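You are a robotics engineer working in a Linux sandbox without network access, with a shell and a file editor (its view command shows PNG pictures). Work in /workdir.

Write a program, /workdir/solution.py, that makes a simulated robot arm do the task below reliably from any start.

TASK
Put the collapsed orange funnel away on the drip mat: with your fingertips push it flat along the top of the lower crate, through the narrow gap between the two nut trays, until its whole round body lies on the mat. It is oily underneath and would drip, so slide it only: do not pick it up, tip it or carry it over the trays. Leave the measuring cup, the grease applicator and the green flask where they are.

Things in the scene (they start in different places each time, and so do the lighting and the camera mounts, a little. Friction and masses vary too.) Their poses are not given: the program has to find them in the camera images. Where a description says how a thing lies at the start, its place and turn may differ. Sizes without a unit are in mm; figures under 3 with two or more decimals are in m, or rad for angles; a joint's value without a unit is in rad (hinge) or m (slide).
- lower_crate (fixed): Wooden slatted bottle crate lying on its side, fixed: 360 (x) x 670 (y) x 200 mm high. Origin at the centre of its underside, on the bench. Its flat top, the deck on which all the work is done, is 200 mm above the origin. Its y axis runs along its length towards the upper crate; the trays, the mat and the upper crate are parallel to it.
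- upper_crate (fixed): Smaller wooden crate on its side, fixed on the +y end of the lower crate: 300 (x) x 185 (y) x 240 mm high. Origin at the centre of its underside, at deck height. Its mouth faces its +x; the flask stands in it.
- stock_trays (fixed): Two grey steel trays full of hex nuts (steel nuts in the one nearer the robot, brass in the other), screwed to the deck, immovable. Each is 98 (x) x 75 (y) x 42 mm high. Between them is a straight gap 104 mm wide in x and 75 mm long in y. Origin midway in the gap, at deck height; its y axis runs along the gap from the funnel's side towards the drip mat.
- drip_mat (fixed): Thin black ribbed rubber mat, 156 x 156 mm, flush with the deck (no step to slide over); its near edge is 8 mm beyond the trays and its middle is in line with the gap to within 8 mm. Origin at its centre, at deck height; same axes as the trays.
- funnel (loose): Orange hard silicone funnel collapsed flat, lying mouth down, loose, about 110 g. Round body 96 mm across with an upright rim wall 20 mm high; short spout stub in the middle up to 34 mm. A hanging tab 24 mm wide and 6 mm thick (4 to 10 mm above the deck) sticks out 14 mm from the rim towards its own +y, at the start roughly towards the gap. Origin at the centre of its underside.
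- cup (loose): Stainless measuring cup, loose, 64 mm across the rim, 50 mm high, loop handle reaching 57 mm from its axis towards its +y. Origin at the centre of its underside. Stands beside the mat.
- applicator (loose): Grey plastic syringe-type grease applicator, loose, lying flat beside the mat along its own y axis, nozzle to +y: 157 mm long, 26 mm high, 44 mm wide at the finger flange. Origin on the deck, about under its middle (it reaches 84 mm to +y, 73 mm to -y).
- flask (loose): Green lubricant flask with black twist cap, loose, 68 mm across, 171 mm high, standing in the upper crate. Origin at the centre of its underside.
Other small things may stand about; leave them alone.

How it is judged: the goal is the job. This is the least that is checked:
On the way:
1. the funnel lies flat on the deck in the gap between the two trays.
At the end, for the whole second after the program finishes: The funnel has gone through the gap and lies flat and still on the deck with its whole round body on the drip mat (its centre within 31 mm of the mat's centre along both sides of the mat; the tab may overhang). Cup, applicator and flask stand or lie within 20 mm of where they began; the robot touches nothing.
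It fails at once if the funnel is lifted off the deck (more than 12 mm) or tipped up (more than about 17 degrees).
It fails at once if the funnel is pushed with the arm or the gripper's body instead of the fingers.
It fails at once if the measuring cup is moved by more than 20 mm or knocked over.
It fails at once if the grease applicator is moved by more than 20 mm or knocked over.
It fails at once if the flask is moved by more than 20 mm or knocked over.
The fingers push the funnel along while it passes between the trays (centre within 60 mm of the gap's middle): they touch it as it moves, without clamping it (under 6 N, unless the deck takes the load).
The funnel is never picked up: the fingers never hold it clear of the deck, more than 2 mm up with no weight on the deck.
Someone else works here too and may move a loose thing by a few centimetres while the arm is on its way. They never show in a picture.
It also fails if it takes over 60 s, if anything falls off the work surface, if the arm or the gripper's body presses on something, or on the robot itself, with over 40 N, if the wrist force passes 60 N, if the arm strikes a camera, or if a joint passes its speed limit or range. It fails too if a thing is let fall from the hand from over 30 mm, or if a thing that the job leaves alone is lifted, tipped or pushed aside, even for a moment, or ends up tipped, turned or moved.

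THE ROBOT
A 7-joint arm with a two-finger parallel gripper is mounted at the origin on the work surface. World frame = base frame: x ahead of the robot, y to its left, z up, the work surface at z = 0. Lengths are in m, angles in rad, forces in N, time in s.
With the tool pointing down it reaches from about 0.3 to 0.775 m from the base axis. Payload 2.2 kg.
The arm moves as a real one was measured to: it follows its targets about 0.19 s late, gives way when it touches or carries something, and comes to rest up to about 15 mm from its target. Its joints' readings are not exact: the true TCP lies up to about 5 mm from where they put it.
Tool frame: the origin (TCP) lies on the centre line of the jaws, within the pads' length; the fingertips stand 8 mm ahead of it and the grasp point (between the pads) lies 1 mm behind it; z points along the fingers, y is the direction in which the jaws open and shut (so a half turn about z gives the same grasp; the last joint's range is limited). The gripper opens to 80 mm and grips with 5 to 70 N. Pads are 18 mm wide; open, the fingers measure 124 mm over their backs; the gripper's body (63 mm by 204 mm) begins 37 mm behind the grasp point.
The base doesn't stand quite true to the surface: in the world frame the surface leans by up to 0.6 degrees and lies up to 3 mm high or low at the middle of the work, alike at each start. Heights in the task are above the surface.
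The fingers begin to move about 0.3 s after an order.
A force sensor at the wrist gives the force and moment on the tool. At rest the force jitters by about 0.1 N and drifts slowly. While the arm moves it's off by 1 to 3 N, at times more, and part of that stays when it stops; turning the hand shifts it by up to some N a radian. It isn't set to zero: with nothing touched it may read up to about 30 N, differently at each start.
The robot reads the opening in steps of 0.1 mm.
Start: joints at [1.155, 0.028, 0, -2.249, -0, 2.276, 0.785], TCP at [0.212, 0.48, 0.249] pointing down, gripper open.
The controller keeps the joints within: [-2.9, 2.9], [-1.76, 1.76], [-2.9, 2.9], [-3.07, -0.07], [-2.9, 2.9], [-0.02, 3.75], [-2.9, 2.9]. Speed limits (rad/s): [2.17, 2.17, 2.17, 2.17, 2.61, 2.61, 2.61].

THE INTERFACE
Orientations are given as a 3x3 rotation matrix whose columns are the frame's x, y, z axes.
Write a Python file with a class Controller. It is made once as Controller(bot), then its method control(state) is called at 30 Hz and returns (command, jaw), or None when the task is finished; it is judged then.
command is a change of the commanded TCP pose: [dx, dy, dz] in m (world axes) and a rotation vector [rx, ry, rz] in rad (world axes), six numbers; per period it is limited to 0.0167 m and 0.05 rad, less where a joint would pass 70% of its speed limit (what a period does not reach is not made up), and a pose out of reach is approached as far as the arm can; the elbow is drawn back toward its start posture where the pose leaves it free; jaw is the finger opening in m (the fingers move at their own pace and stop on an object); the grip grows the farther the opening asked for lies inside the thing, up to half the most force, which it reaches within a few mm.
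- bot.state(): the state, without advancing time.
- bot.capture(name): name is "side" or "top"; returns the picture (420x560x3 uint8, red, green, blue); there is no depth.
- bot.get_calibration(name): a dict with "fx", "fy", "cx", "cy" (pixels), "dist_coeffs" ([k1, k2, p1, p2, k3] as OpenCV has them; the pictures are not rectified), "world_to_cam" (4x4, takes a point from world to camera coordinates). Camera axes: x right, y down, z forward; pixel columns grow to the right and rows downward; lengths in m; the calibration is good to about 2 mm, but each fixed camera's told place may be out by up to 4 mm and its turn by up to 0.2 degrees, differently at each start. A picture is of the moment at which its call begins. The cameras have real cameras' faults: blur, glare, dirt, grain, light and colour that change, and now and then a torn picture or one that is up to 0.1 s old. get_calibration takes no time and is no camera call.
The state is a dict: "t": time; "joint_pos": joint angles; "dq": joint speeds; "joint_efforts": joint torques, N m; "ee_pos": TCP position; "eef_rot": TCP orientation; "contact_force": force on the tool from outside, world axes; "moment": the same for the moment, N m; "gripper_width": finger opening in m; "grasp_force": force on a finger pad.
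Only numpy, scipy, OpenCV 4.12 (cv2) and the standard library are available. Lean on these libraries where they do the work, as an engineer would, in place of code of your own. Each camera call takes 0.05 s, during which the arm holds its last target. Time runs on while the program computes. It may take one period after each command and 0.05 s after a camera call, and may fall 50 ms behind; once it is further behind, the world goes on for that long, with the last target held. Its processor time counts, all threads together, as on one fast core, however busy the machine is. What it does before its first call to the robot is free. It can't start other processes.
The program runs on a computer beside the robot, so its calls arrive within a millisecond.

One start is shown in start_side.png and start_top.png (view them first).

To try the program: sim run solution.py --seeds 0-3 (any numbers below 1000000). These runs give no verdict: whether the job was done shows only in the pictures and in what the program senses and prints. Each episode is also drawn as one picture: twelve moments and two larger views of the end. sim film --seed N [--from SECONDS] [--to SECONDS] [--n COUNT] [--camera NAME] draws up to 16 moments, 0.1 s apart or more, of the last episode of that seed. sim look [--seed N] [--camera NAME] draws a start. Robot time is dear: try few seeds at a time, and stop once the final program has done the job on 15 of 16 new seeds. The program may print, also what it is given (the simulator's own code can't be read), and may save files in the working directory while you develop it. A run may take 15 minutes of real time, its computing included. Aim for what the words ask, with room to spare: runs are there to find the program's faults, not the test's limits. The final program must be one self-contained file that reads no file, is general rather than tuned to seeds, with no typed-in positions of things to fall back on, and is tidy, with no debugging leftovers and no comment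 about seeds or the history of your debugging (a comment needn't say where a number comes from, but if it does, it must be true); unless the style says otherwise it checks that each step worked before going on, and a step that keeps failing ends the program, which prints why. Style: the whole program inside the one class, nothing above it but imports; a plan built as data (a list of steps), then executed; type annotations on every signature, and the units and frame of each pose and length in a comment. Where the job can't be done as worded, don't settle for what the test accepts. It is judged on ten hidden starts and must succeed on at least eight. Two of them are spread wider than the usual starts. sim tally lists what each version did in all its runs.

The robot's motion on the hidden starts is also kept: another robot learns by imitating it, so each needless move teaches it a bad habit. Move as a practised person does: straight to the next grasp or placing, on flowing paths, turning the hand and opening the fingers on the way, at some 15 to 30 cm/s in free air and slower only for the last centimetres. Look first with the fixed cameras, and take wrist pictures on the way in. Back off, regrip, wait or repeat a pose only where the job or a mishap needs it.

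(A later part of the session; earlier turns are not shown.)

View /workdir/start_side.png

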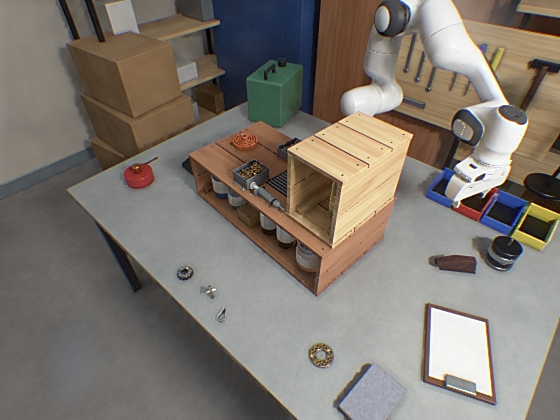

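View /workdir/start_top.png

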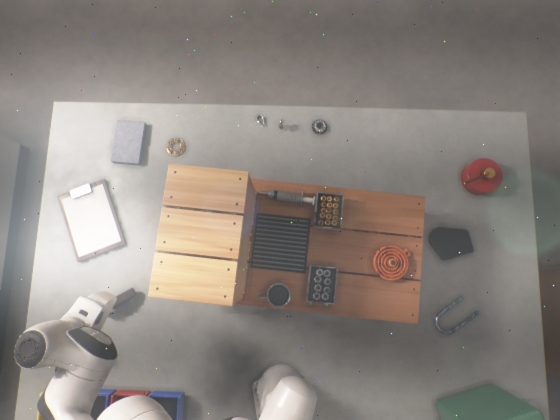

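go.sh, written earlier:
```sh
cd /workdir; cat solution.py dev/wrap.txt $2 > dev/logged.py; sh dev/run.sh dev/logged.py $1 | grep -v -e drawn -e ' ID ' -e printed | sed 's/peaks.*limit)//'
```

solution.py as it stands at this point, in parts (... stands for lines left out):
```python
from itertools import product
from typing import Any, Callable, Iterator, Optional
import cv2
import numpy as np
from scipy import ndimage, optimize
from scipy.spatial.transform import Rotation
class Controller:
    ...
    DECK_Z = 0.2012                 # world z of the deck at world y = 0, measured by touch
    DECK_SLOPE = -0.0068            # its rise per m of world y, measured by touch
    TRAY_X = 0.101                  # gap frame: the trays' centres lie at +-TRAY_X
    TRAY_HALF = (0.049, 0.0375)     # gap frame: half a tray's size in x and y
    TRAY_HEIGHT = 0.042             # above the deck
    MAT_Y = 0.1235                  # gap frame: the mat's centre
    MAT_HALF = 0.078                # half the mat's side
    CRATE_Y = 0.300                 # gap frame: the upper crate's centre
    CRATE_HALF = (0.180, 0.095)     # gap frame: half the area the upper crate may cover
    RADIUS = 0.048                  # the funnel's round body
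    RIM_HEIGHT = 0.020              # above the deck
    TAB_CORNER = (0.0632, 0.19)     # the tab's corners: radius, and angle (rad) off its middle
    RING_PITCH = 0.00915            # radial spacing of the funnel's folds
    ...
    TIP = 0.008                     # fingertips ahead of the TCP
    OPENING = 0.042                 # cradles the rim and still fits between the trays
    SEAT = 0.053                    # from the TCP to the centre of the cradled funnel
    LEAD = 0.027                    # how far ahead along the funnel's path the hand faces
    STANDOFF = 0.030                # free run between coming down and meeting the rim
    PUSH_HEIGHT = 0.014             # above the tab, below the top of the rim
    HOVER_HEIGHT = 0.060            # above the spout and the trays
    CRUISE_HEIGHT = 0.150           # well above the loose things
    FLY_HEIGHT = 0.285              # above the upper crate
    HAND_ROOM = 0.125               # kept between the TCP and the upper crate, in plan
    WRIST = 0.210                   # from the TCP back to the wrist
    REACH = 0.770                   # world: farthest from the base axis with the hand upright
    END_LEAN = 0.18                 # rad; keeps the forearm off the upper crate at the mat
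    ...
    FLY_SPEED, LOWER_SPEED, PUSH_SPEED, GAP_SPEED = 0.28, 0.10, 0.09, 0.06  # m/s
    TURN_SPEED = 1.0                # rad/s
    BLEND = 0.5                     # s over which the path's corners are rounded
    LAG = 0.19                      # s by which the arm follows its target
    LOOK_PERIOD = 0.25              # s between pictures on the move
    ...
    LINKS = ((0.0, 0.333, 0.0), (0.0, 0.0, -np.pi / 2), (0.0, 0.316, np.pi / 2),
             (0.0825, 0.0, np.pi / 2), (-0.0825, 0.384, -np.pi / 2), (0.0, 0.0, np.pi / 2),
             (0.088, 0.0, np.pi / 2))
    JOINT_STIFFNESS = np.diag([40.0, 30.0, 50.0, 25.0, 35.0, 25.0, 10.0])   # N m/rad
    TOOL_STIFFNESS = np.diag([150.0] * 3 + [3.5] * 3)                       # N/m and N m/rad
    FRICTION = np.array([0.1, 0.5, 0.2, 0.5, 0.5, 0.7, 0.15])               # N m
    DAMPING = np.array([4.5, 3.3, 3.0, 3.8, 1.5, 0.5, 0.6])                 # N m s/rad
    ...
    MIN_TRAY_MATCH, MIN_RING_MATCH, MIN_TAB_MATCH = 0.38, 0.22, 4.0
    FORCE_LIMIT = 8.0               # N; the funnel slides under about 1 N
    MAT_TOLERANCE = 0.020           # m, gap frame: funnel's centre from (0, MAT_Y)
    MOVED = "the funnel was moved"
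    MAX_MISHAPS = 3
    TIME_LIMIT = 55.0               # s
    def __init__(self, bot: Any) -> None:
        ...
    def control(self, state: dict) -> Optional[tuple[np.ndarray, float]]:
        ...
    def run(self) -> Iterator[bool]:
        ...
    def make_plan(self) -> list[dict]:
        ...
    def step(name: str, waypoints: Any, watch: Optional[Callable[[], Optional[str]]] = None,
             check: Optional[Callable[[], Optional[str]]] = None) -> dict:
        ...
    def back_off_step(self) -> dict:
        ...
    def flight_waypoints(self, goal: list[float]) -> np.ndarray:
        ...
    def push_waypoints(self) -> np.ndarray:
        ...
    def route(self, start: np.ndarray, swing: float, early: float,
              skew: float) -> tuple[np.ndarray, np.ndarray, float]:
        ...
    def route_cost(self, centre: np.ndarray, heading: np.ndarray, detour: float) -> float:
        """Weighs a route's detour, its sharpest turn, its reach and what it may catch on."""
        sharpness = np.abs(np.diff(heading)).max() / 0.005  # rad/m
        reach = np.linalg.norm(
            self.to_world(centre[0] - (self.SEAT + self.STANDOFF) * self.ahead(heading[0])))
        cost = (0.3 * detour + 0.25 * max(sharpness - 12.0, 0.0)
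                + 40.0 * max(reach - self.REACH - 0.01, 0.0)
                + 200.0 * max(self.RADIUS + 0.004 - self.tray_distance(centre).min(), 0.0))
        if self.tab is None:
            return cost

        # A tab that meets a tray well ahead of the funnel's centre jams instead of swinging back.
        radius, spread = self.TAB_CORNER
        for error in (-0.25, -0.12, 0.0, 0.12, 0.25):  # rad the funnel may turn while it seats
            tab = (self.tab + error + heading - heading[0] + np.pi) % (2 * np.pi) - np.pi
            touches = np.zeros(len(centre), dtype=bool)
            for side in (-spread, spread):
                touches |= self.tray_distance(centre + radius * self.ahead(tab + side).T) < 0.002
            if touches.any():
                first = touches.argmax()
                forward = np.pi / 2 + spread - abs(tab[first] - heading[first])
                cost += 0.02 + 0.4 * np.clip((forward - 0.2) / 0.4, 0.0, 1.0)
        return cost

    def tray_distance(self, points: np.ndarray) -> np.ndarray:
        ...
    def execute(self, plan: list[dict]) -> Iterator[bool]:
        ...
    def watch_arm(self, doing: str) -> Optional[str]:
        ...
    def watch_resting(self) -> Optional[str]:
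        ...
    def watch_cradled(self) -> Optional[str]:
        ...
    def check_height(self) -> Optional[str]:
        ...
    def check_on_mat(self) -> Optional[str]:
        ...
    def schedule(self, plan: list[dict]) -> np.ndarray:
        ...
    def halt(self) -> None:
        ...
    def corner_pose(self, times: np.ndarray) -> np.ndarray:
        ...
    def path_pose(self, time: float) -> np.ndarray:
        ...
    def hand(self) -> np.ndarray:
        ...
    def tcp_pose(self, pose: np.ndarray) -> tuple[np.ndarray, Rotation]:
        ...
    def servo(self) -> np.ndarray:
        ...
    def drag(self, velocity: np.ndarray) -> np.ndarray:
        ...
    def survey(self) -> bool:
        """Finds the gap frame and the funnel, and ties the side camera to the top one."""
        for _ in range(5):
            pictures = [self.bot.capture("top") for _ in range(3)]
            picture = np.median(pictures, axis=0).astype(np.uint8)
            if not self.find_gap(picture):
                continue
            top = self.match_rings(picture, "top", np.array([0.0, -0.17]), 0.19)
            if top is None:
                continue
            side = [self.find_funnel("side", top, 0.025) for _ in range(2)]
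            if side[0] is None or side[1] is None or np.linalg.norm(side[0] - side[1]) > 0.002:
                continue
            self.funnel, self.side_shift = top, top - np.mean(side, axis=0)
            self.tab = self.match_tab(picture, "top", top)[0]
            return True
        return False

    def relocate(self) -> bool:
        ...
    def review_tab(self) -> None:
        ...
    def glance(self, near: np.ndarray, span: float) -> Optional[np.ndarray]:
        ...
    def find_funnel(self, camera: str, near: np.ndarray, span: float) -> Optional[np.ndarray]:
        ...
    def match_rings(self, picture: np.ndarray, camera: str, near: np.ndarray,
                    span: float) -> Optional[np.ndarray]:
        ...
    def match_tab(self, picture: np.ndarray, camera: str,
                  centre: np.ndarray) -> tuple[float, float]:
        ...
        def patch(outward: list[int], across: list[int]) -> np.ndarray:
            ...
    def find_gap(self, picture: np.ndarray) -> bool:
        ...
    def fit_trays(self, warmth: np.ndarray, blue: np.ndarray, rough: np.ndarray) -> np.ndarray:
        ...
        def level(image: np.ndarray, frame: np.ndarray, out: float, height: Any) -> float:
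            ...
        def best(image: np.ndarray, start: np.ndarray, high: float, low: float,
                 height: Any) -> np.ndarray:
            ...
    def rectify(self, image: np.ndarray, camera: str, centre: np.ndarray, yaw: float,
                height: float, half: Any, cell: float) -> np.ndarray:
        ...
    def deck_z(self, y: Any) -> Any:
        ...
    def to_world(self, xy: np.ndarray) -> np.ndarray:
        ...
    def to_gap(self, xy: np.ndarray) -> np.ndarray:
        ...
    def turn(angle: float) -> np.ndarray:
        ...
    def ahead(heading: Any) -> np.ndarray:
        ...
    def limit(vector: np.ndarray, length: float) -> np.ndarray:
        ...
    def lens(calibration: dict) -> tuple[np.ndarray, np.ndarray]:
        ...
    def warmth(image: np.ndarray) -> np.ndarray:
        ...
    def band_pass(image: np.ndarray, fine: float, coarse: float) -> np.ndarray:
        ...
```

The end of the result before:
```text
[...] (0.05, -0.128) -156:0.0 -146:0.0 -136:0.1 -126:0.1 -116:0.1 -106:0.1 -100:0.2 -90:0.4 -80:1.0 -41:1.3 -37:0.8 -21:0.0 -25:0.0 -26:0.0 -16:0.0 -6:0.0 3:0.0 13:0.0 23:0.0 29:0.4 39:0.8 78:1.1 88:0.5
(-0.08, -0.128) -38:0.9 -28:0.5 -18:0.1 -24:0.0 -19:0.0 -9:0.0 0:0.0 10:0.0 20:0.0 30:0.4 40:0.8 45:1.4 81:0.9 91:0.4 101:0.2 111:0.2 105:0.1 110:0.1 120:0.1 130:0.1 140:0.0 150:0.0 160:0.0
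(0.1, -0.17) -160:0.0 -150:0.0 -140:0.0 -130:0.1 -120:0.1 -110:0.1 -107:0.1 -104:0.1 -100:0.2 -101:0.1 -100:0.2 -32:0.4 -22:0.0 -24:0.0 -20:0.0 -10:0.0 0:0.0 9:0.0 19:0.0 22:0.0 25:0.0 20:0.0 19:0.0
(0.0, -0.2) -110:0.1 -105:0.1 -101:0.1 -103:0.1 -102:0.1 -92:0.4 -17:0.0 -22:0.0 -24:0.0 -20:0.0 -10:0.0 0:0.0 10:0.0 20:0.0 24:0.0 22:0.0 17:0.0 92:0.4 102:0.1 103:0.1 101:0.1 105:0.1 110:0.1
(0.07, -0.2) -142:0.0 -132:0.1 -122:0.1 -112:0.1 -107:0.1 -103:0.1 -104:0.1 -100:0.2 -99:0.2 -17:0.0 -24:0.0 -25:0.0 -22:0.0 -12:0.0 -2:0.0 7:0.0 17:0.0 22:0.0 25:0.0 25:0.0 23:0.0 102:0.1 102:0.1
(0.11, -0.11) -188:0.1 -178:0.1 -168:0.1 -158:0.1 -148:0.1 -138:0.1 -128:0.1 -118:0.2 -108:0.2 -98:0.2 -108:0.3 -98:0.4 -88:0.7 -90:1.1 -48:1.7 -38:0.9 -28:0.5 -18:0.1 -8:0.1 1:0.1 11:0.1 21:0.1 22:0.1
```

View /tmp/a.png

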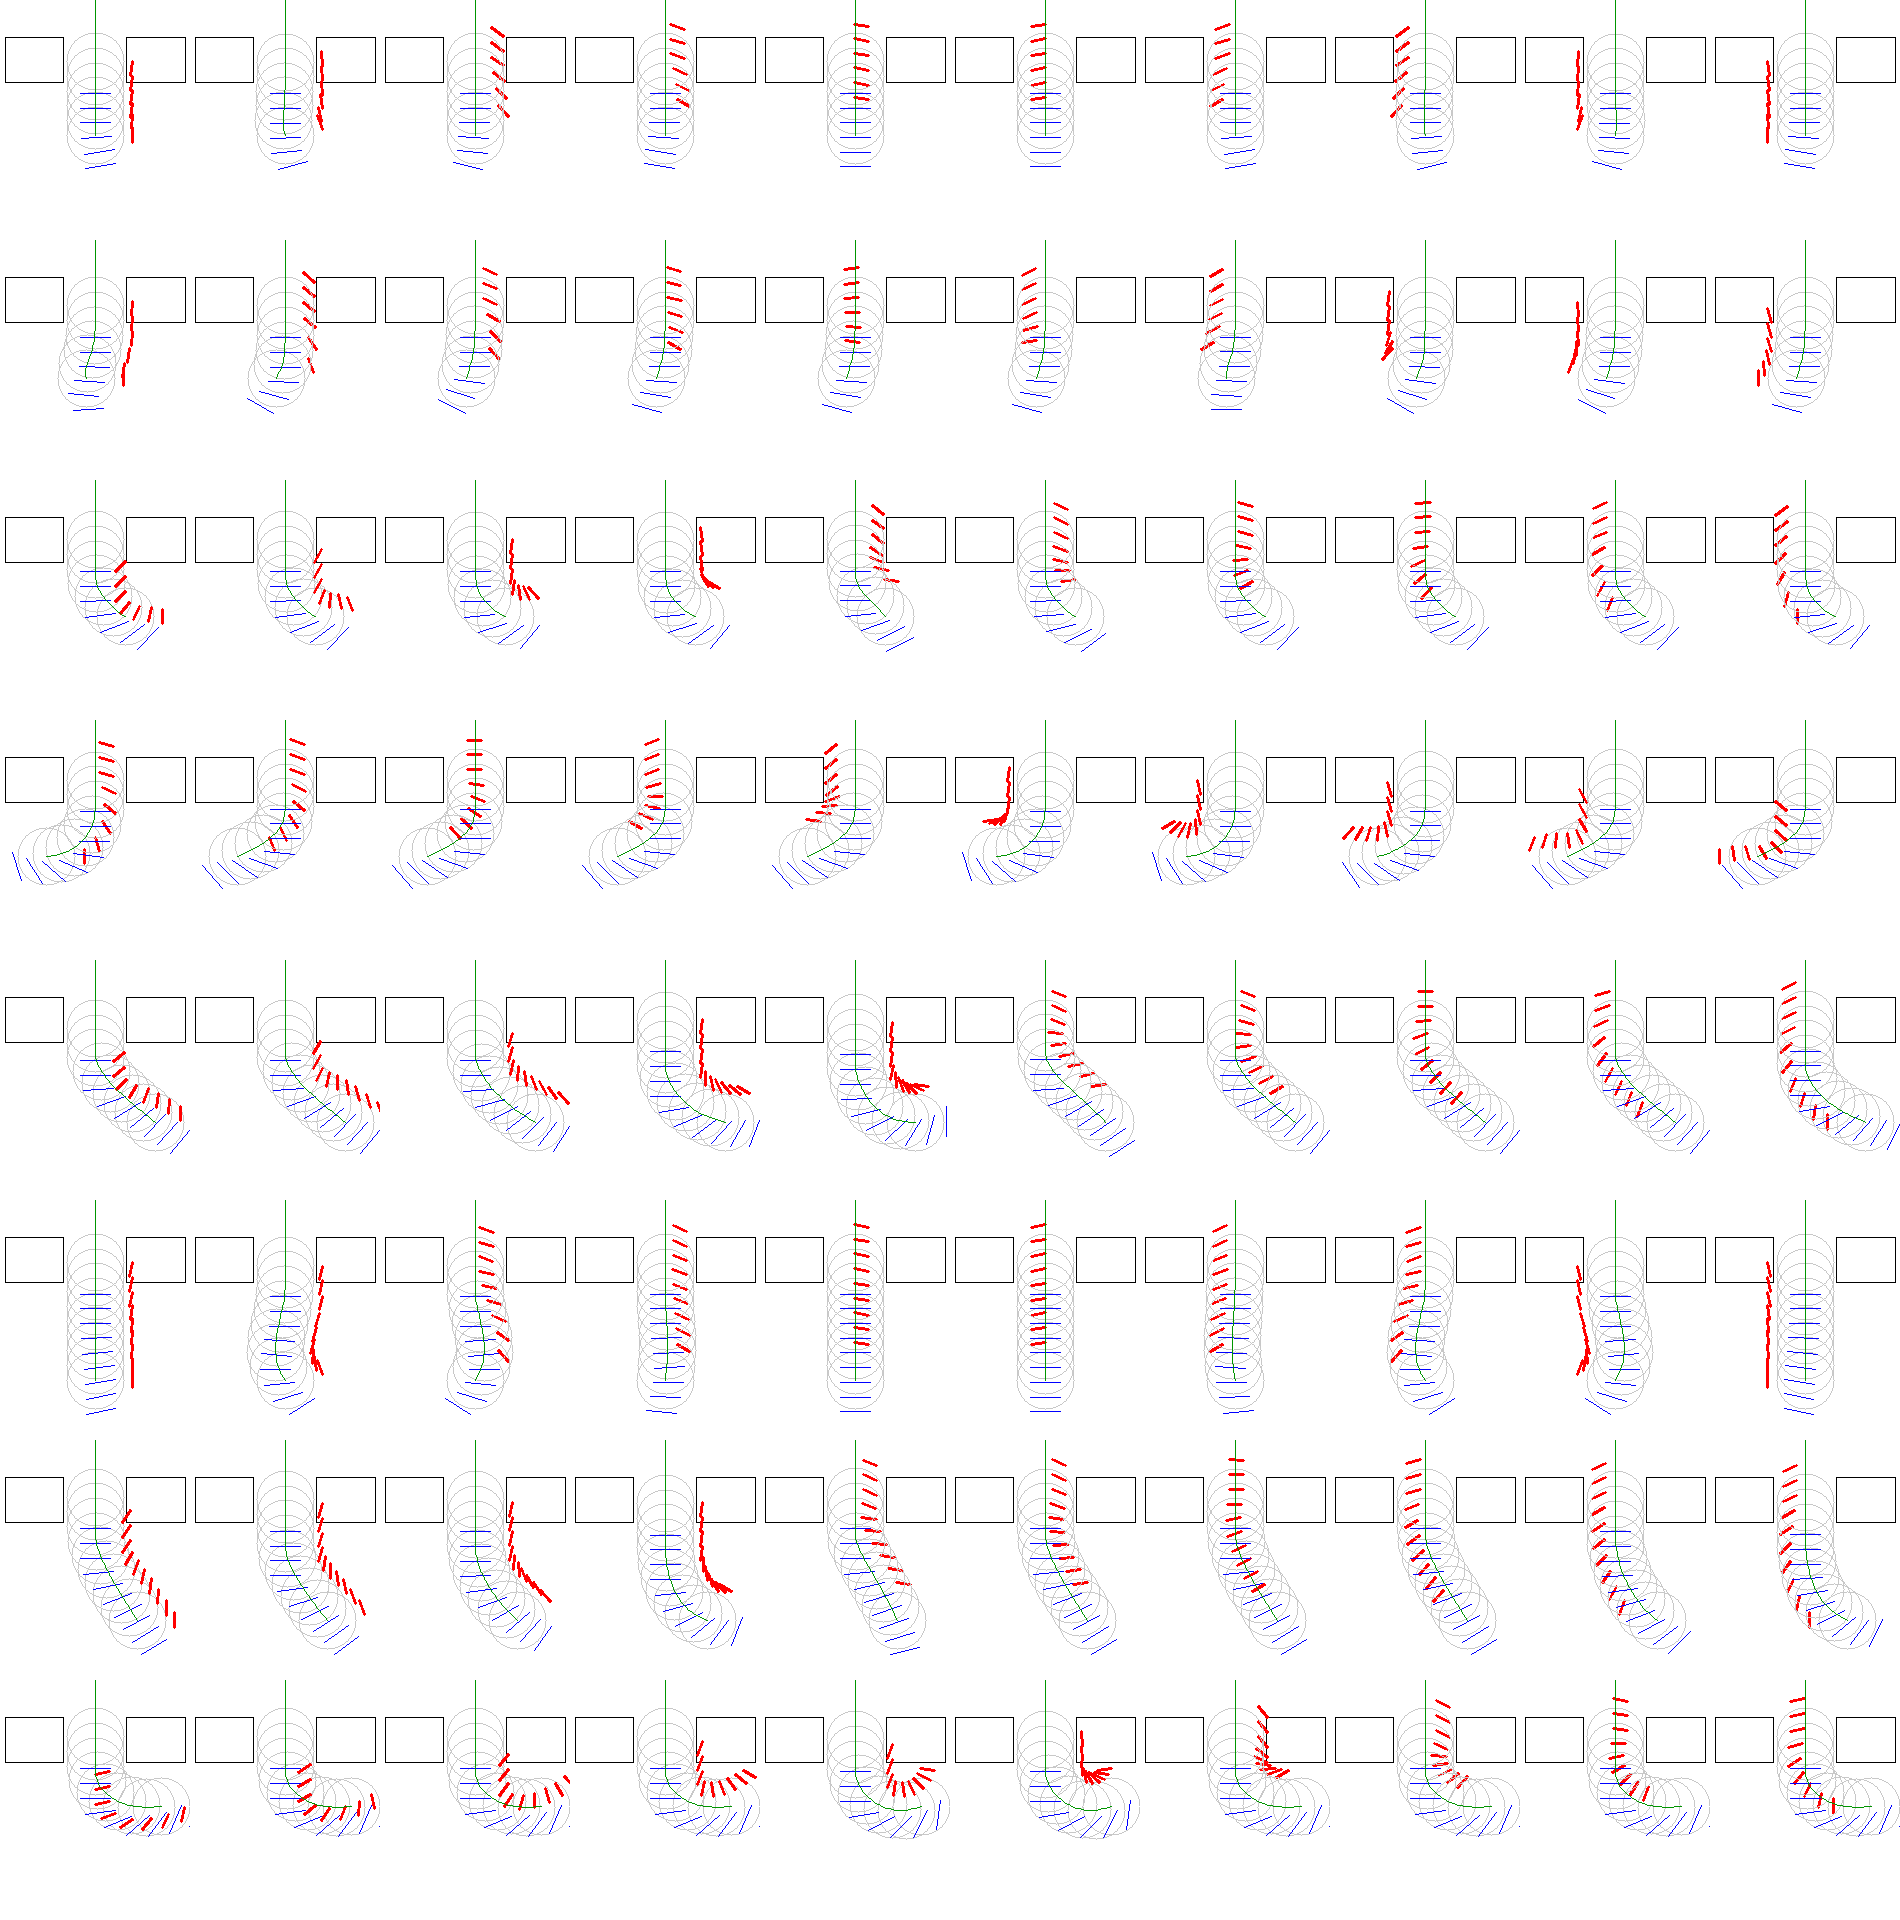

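```bash
cd /workdir; python3 - <<'E'
s=open('solution.py').read()
def rep(a,b):
    global s
    assert s.count(a)==1,a
    s=s.replace(a,b)
def between(a,b,new):
    global s
    i=s.index(a);j=s.index(b,i);s=s[:i]+new+s[j:]
between('''        """Weighs a route's''','''        if self.tab is None:''','''        """Weighs a route's detour, its demands on the arm and what it may catch on."""
        sharpness = np.abs(np.diff(heading)).max() / 0.005  # rad/m
        tcp = centre[0] - (self.SEAT + self.STANDOFF) * self.ahead(heading[0])  # m, gap frame
        finger_backs = tcp + np.outer([-0.045, 0.045], self.ahead(heading[0] + np.pi / 2))
        x, y = self.to_world(tcp)
        last_joint = np.arctan2(y, x) - heading[0] - self.gap_yaw - np.pi / 4
        cost = (0.3 * detour + 0.25 * max(sharpness - 12.0, 0.0)
                + 40.0 * max(np.hypot(x, y) - self.REACH - 0.01, 0.0)
                + 10.0 * max(abs(last_joint) - 2.7, 0.0)
                + 200.0 * max(0.02 - self.tray_distance(finger_backs).min(), 0.0)
                + 200.0 * max(self.RADIUS + 0.004 - self.tray_distance(centre).min(), 0.0))
''')
rep('''            self.tab = self.match_tab(picture, "top", top)[0]
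''','''            self.tab, score = self.match_tab(picture, "top", top)
            if score < self.MIN_TAB_MATCH:
                self.review_tab()
''')
open('solution.py','w').write(s)
E
cd dev; sh go.sh 0,2,13,16; python3 an2.py -t 2 | awk 'NR%2'; python3 an2.py -v 0 2 13 16 | grep -v come
```

View /tmp/ends.png

```text
seed 0: ran (11.41 s, 0.06 s of it while the program computed)
  : {'wrist_N': 1.25, 'joint_speed': 0.34}
    Done: the funnel lies on the drip mat.
seed 2: ran (13.15 s, 0.07 s of it while the program computed)
  : {'wrist_N': 1.36, 'joint_speed': 0.47}
    Done: the funnel lies on the drip mat.
seed 13: ran (12.45 s, 0.07 s of it while the program computed)
  : {'wrist_N': 1.23, 'joint_speed': 0.4}
    Done: the funnel lies on the drip mat.
seed 16: ran (11.32 s, 0.06 s of it while the program computed)
  : {'wrist_N': 1.2, 'joint_speed': 0.35}
    Done: the funnel lies on the drip mat.
4 run
seed 2 f0 [ 102.9 -171.1] clear [52.  37.7] z 13.4..16.6 F 3.5 grip 0.9 shift [-5.4 -4.4] seen 8/11 end top [-2.1 -8.1]
    3.72 come b [ 43.6   9.  211.3  62.1   0.5] err [-6.2  6.   1.2 -1.1  0.5] F [-0.8  0.7  0.8] 0.0
    3.97 come b [ 84.2 -38.1 176.9  69.1  -0. ] err [-1.4  4.2  6.3 -1.5 -0. ] F [-0.   2.2  0.3] 0.0
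    4.22 come b [119.8 -85.7 134.3  76.2  -0.2] err [-1.7  1.9  3.2 -1.8 -0.2] F [-0.6  1.5 -0.2] 0.0
    4.47 come b [ 155.6 -129.6   95.6   83.6   -0.1] err [-1.2  2.7  3.8 -1.7 -0.1] F [-1.2  2.3  0.8] 0.0
    4.72 lower  [ 178.7 -163.5   54.    88.7    0.3] err [-1.2 -2.  -3.4 -1.4  0.3] F [ 0.4 -0.7  0.7] 0.0
    4.97 lower  [ 183.6 -169.1   28.2   90.3    0.4] err [-1.8  0.  -2.7 -1.   0.4] F [-0.9  0.  -0.6] 0.0
    5.22 meet t [ 181.6 -166.8   18.1   90.8   -0.1] err [ 2.8  2.5  1.4 -0.6 -0.1] F [-0.1  0.7 -0.6] 0.0
    5.42 meet t [ 168.8 -171.2   12.1   90.9    0.1] err [ 0.4 -1.5 -1.9 -0.4  0.1] F [-1.2  1.  -0.3] 0.0
    5.62 meet t [ 155.5 -171.6   14.8   87.9   -0.1] err [ 0.1  0.8  0.8 -0.6 -0.1] F [-0.3  0.6  0.4] 0.0
    5.87 steer  [ 137.8 -176.9   16.    79.7   -0.3] err [ 1.2  2.4  2.   0.1 -0.3] F [ 0.  -1.2  0.4] 0.2
    6.12 steer  [ 115.9 -184.8   13.9   68.2   -0.1] err [ 0.7  0.7 -0.1  0.7 -0.1] F [ 0.2 -0.3 -0.1] 0.2
    6.37 steer  [  93.2 -186.    14.5   56.4   -0. ] err [ 0.2  0.6  0.5  1.  -0. ] F [ 0.4  1.3 -0.1] 0.1
    6.62 steer  [  71.7 -182.8   14.4   44.4   -0.1] err [ 0.7  0.1  0.4  0.8 -0.1] F [ 0.3 -1.8 -0.8] 0.1
    6.87 steer  [  49.9 -177.5   14.6   32.4   -0.2] err [-0.2 -2.3  0.6  0.4 -0.2] F [ 1.1 -0.7  1. ] 0.1
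    7.12 steer  [  30.6 -165.5   14.6   21.    -0.1] err [-0.6 -1.7  0.6  0.2 -0.1] F [ 1.5 -0.6  0.5] 0.2
    7.37 steer  [  16.1 -150.2   14.5   11.8    0. ] err [-0.3  0.8  0.5  0.1  0. ] F [-0.4 -0.8  0.4] 0.2
    7.62 steer  [   6.9 -136.7   14.4    5.3    0.1] err [0.2 1.7 0.4 0.2 0.1] F [ 0.4 -1.6  0.8] 0.2
    7.87 steer  [   1.  -124.7   14.3    1.3    0.2] err [-0.5  0.   0.3  0.1  0.2] F [-1.  -1.2  0.2] 0.2
    8.12 steer  [  -0.  -109.3   14.2   -0.1    0.3] err [-0.1  0.6  0.2 -0.2  0.3] F [ 0.3 -0.8  0.9] 0.2
    8.37 push t [ -0.3 -94.7  14.1  -0.3   0.4] err [-0.3  0.3  0.1 -0.3  0.4] F [-0.2 -0.9  0.2] 0.2
    8.57 push t [ -0.4 -82.8  14.   -0.4   0.3] err [-0.4  0.2 -0.  -0.4  0.3] F [-0.  -1.4 -0.4] 0.3
    8.77 push t [ -0.8 -71.6  13.4  -0.4   0.3] err [-0.8 -0.6 -0.6 -0.4  0.3] F [-0.6 -1.3 -0.6] 0.4
    8.97 push t [ -0.4 -59.   13.6  -0.3   0.2] err [-0.4  0.  -0.4 -0.3  0.2] F [-0.6 -0.8 -0.5] 0.3
    9.17 push t [ -0.1 -47.7  13.9  -0.2   0.2] err [-0.1 -1.  -0.1 -0.2 -0.1] F [ 0.1 -1.  -0.6] 0.1
    9.37 push t [  0.3 -34.3  13.8   0.1   0.9] err [ 0.3 -2.  -0.2  0.1 -0.4] F [ 0.3  0.1 -0.1] 0.1
    9.57 push t [  0.7 -17.6  13.6  -0.    2.6] err [ 0.7 -1.9 -0.4 -0.  -0.5] F [ 1.  -0.5 -0.5] 0.2
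    9.77 push t [ 0.6  1.3 13.5 -0.1  4.7] err [ 0.6 -1.  -0.5 -0.1 -0.4] F [ 0.3 -0.5 -0.9] 0.1
    9.97 push t [ 0.6 19.9 14.1  0.   7. ] err [ 0.6 -0.4  0.1  0.  -0.3] F [-0.2 -0.7  0.6] 0.1
    10.17 push t [ 0.9 37.6 14.7 -0.2  8.8] err [ 0.9 -0.7  0.7 -0.2 -0.3] F [ 0.2 -0.4  0.1] 0.1
    10.37 push t [ 0.5 54.9 14.8  0.1  9.9] err [ 0.5 -1.   0.8  0.1 -0.2] F [-0.  -0.1 -0. ] 0.1
    10.57 push t [-0.5 62.8 14.9  0.5 10.1] err [-0.5 -0.5  0.9  0.5 -0.3] F [ 0.1  0.5 -0.3] 0.1
    10.77 withdr [ 0.  56.8 16.8  0.6 10.1] err [ 0.   3.7 -0.7  0.6 -0.2] F [ 0.5  1.4 -0.4] 0.0
    10.97 withdr [ 0.4 27.  27.9  0.5 10.4] err [ 0.4  1.6 -0.6  0.5  0.1] F [-0.1  1.3 -0.4] 0.0
    11.17 withdr [  1.  -11.7  48.4   0.1  10.6] err [ 1.  -3.1  2.   0.1  0.2] F [-0.5  0.3  0.4] 0.0
    11.37 withdr [ -0.  -41.4  66.4  -0.   10.6] err [-0.   0.3  1.9 -0.   0.3] F [-0.1 -1.1  0. ] 0.0
    11.57 withdr [ -0.6 -61.4  76.3  -0.1  10.5] err [-0.6  1.2  0.3 -0.1  0.2] F [ 0.1 -0.5  0.1] 0.0
    11.77 withdr [ -0.9 -68.9  79.1  -0.4  10.6] err [-0.9  1.1 -0.9 -0.4  0.3] F [0.1 0.2 0.1] 0.0
seed 0 f0 [ -13.8 -129.9] clear [49.1 42.1] z 13.1..15.7 F 3.2 grip 0.6 shift [-2.5  0.2] seen 5/5 end top [-0.8 -3.4]
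  0.00 top  tab -64 rel -49 4.00 [ -13.8 -129.9] inhand [ 494.2 -510.9]
  0.00 side  tab -62 rel -47 4.50 [ -13.8 -129.9] inhand [ 494.2 -510.9]
  0.00 side  tab -62 rel -47 4.50 [ -13.8 -129.9] inhand [ 494.2 -510.9]
  4.44 side lower tab -64 rel -34 4.50 [ -14.  -129.7] inhand [-0.5 83.5]
  4.69 side lower tab -62 rel -32 4.50 [ -13.9 -129.7] inhand [-2.6 80.9]
  5.21 side steer tab -58 rel -32 4.00 [ -10.9 -124.3] inhand [ 0.8 58.2]
  5.46 side steer tab 102 rel 119 2.50 [  -2.1 -110.1] inhand [ 2. 58.]
  5.71 side steer tab -78 rel -70 3.00 [  2.7 -93.6] inhand [ 2.8 57.5]
  5.96 side steer tab 166 rel 169 2.50 [  2.6 -79.1] inhand [ 3.1 56.8]
  6.21 side steer tab 172 rel 172 3.00 [  2.1 -64.8] inhand [ 2.8 56.5]
  10.06 top withd tab -32 rel -32 4.00 [ -0.8 120.1] inhand [  1. 189.]
seed 2 f0 [ 102.9 -171.1] clear [52.  37.7] z 13.4..16.6 F 3.5 grip 0.9 shift [-5.4 -4.4] seen 8/11 end top [-2.1 -8.1]
  0.00 top  tab -12 rel 5 4.50 [ 102.9 -171.1] inhand [ 613.4 -507.9]
  0.00 side  tab -12 rel 5 4.50 [ 102.9 -171.1] inhand [ 613.4 -507.9]
  0.00 side  tab -12 rel 5 4.50 [ 102.9 -171.1] inhand [ 613.4 -507.9]
  4.75 side lower the fingers 0.00 None
  5.00 side lower the fingers 0.00 None
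  5.65 side steer to the gap 0.00 None
  5.90 side steer to the gap 0.00 None
  6.15 side steer to the gap 0.00 None
  6.40 side steer tab -48 rel -103 4.50 [  50.8 -152.6] inhand [ 4.5 51.3]
  6.65 side steer tab -62 rel -105 4.50 [  36.7 -141.4] inhand [ 6.3 52.3]
  6.90 side steer tab -134 rel -165 3.50 [  23.8 -130.8] inhand [ 7.4 52.4]
  7.15 side steer tab -86 rel -106 4.00 [  12.6 -114.6] inhand [ 6.8 53.7]
  7.40 side steer tab -94 rel -105 4.50 [  6.1 -98.1] inhand [ 6.5 54.2]
  7.65 side steer tab -100 rel -105 4.50 [  1.8 -85.2] inhand [ 5.5 54. ]
  7.90 side steer tab -180 rel -181 3.00 [  0.4 -71.8] inhand [ 6.1 55.3]
  8.15 side steer tab 178 rel 178 3.00 [ -0.4 -56.8] inhand [ 5.1 54.9]
  11.80 top withd tab -134 rel -134 4.50 [ -2.1 115.4] inhand [  2.7 188.9]
seed 13 f0 [  74.2 -170.2] clear [57.2 51.1] z 13.2..16.9 F 3.0 grip 0.9 shift [-2.9 -1.7] seen 8/8 end top [-4.4 -3.3]
  0.00 top  tab -6 rel 14 4.50 [  74.2 -170.2] inhand [ 701.5 -400.6]
  0.00 side  tab -8 rel 12 4.50 [  74.1 -170.2] inhand [ 701.5 -400.6]
  0.00 side  tab -8 rel 12 4.50 [  74.2 -170.2] inhand [ 701.5 -400.6]
  4.57 side lower tab -8 rel -26 4.50 [  74.2 -169.9] inhand [ 3.5 78.6]
  4.82 side lower tab -8 rel -26 4.50 [  74.2 -170.1] inhand [ 1.1 80.4]
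  5.47 side steer tab -8 rel -29 4.50 [  73.1 -161.8] inhand [ 2.3 58.2]
  5.72 side steer tab -10 rel -34 4.50 [  66.9 -142.9] inhand [ 5.9 56.7]
  5.97 side steer tab -8 rel -35 4.50 [  53.3 -125.5] inhand [ 5.7 56.5]
  6.22 side steer tab -134 rel -161 3.50 [  35.1 -109.2] inhand [ 5.5 56.5]
  6.47 side steer tab -62 rel -85 3.00 [ 21.5 -95.2] inhand [ 4.8 56.8]
  6.72 side steer tab -14 rel -32 4.50 [ 13.  -85.6] inhand [ 3.9 56.7]
  6.97 side steer tab -22 rel -35 4.50 [  6.4 -74.5] inhand [ 3.3 57.4]
  7.22 side steer tab -26 rel -33 4.50 [  1.5 -63.3] inhand [ 2.5 57.6]
  11.10 top withd tab -34 rel -34 4.50 [ -4.4 120.2] inhand [ -2.  191.3]
seed 16 f0 [ -79.8 -128. ] clear [52.1 56.4] z 13.1..15.8 F 3.6 grip 0.4 shift [ 1.1 -0.9] seen 8/8 end top [-3.3 -6.5]
  0.00 top  tab 36 rel 57 4.50 [ -79.8 -128. ] inhand [ 555.3 -433. ]
  0.00 side  tab 34 rel 55 4.00 [ -79.8 -128. ] inhand [ 555.3 -433. ]
  0.00 side  tab 34 rel 55 4.00 [ -79.8 -128. ] inhand [ 555.3 -433. ]
  3.51 side lower tab 34 rel 106 4.00 [ -79.7 -128.1] inhand [ 2.  83.6]
  3.76 side lower tab 34 rel 106 4.00 [ -79.6 -128.2] inhand [-0.3 80.9]
  4.34 side steer tab 34 rel 102 3.50 [ -79.  -128.5] inhand [-1.1 50.7]
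  4.59 side steer tab 42 rel 102 4.00 [ -62.9 -125. ] inhand [-1.  50.8]
  4.84 side steer tab 52 rel 101 4.00 [ -46.1 -119.3] inhand [-1.3 51. ]
  5.09 side steer tab 66 rel 103 4.00 [ -30.7 -109.4] inhand [-1.3 52.4]
  5.34 side steer tab 76 rel 103 4.00 [-19.9 -99.6] inhand [-1.3 52.7]
  5.59 side steer tab 84 rel 103 3.50 [-12.4 -88.3] inhand [-1.5 53.6]
  5.84 side steer tab 160 rel 171 3.00 [ -7.2 -78.2] inhand [-1.5 53.7]
  6.09 side steer tab 98 rel 103 3.00 [ -2.7 -66.9] inhand [-1.2 53.5]
  9.97 top withd tab 136 rel 136 4.50 [ -3.3 117. ] inhand [ -4.1 187.2]
```

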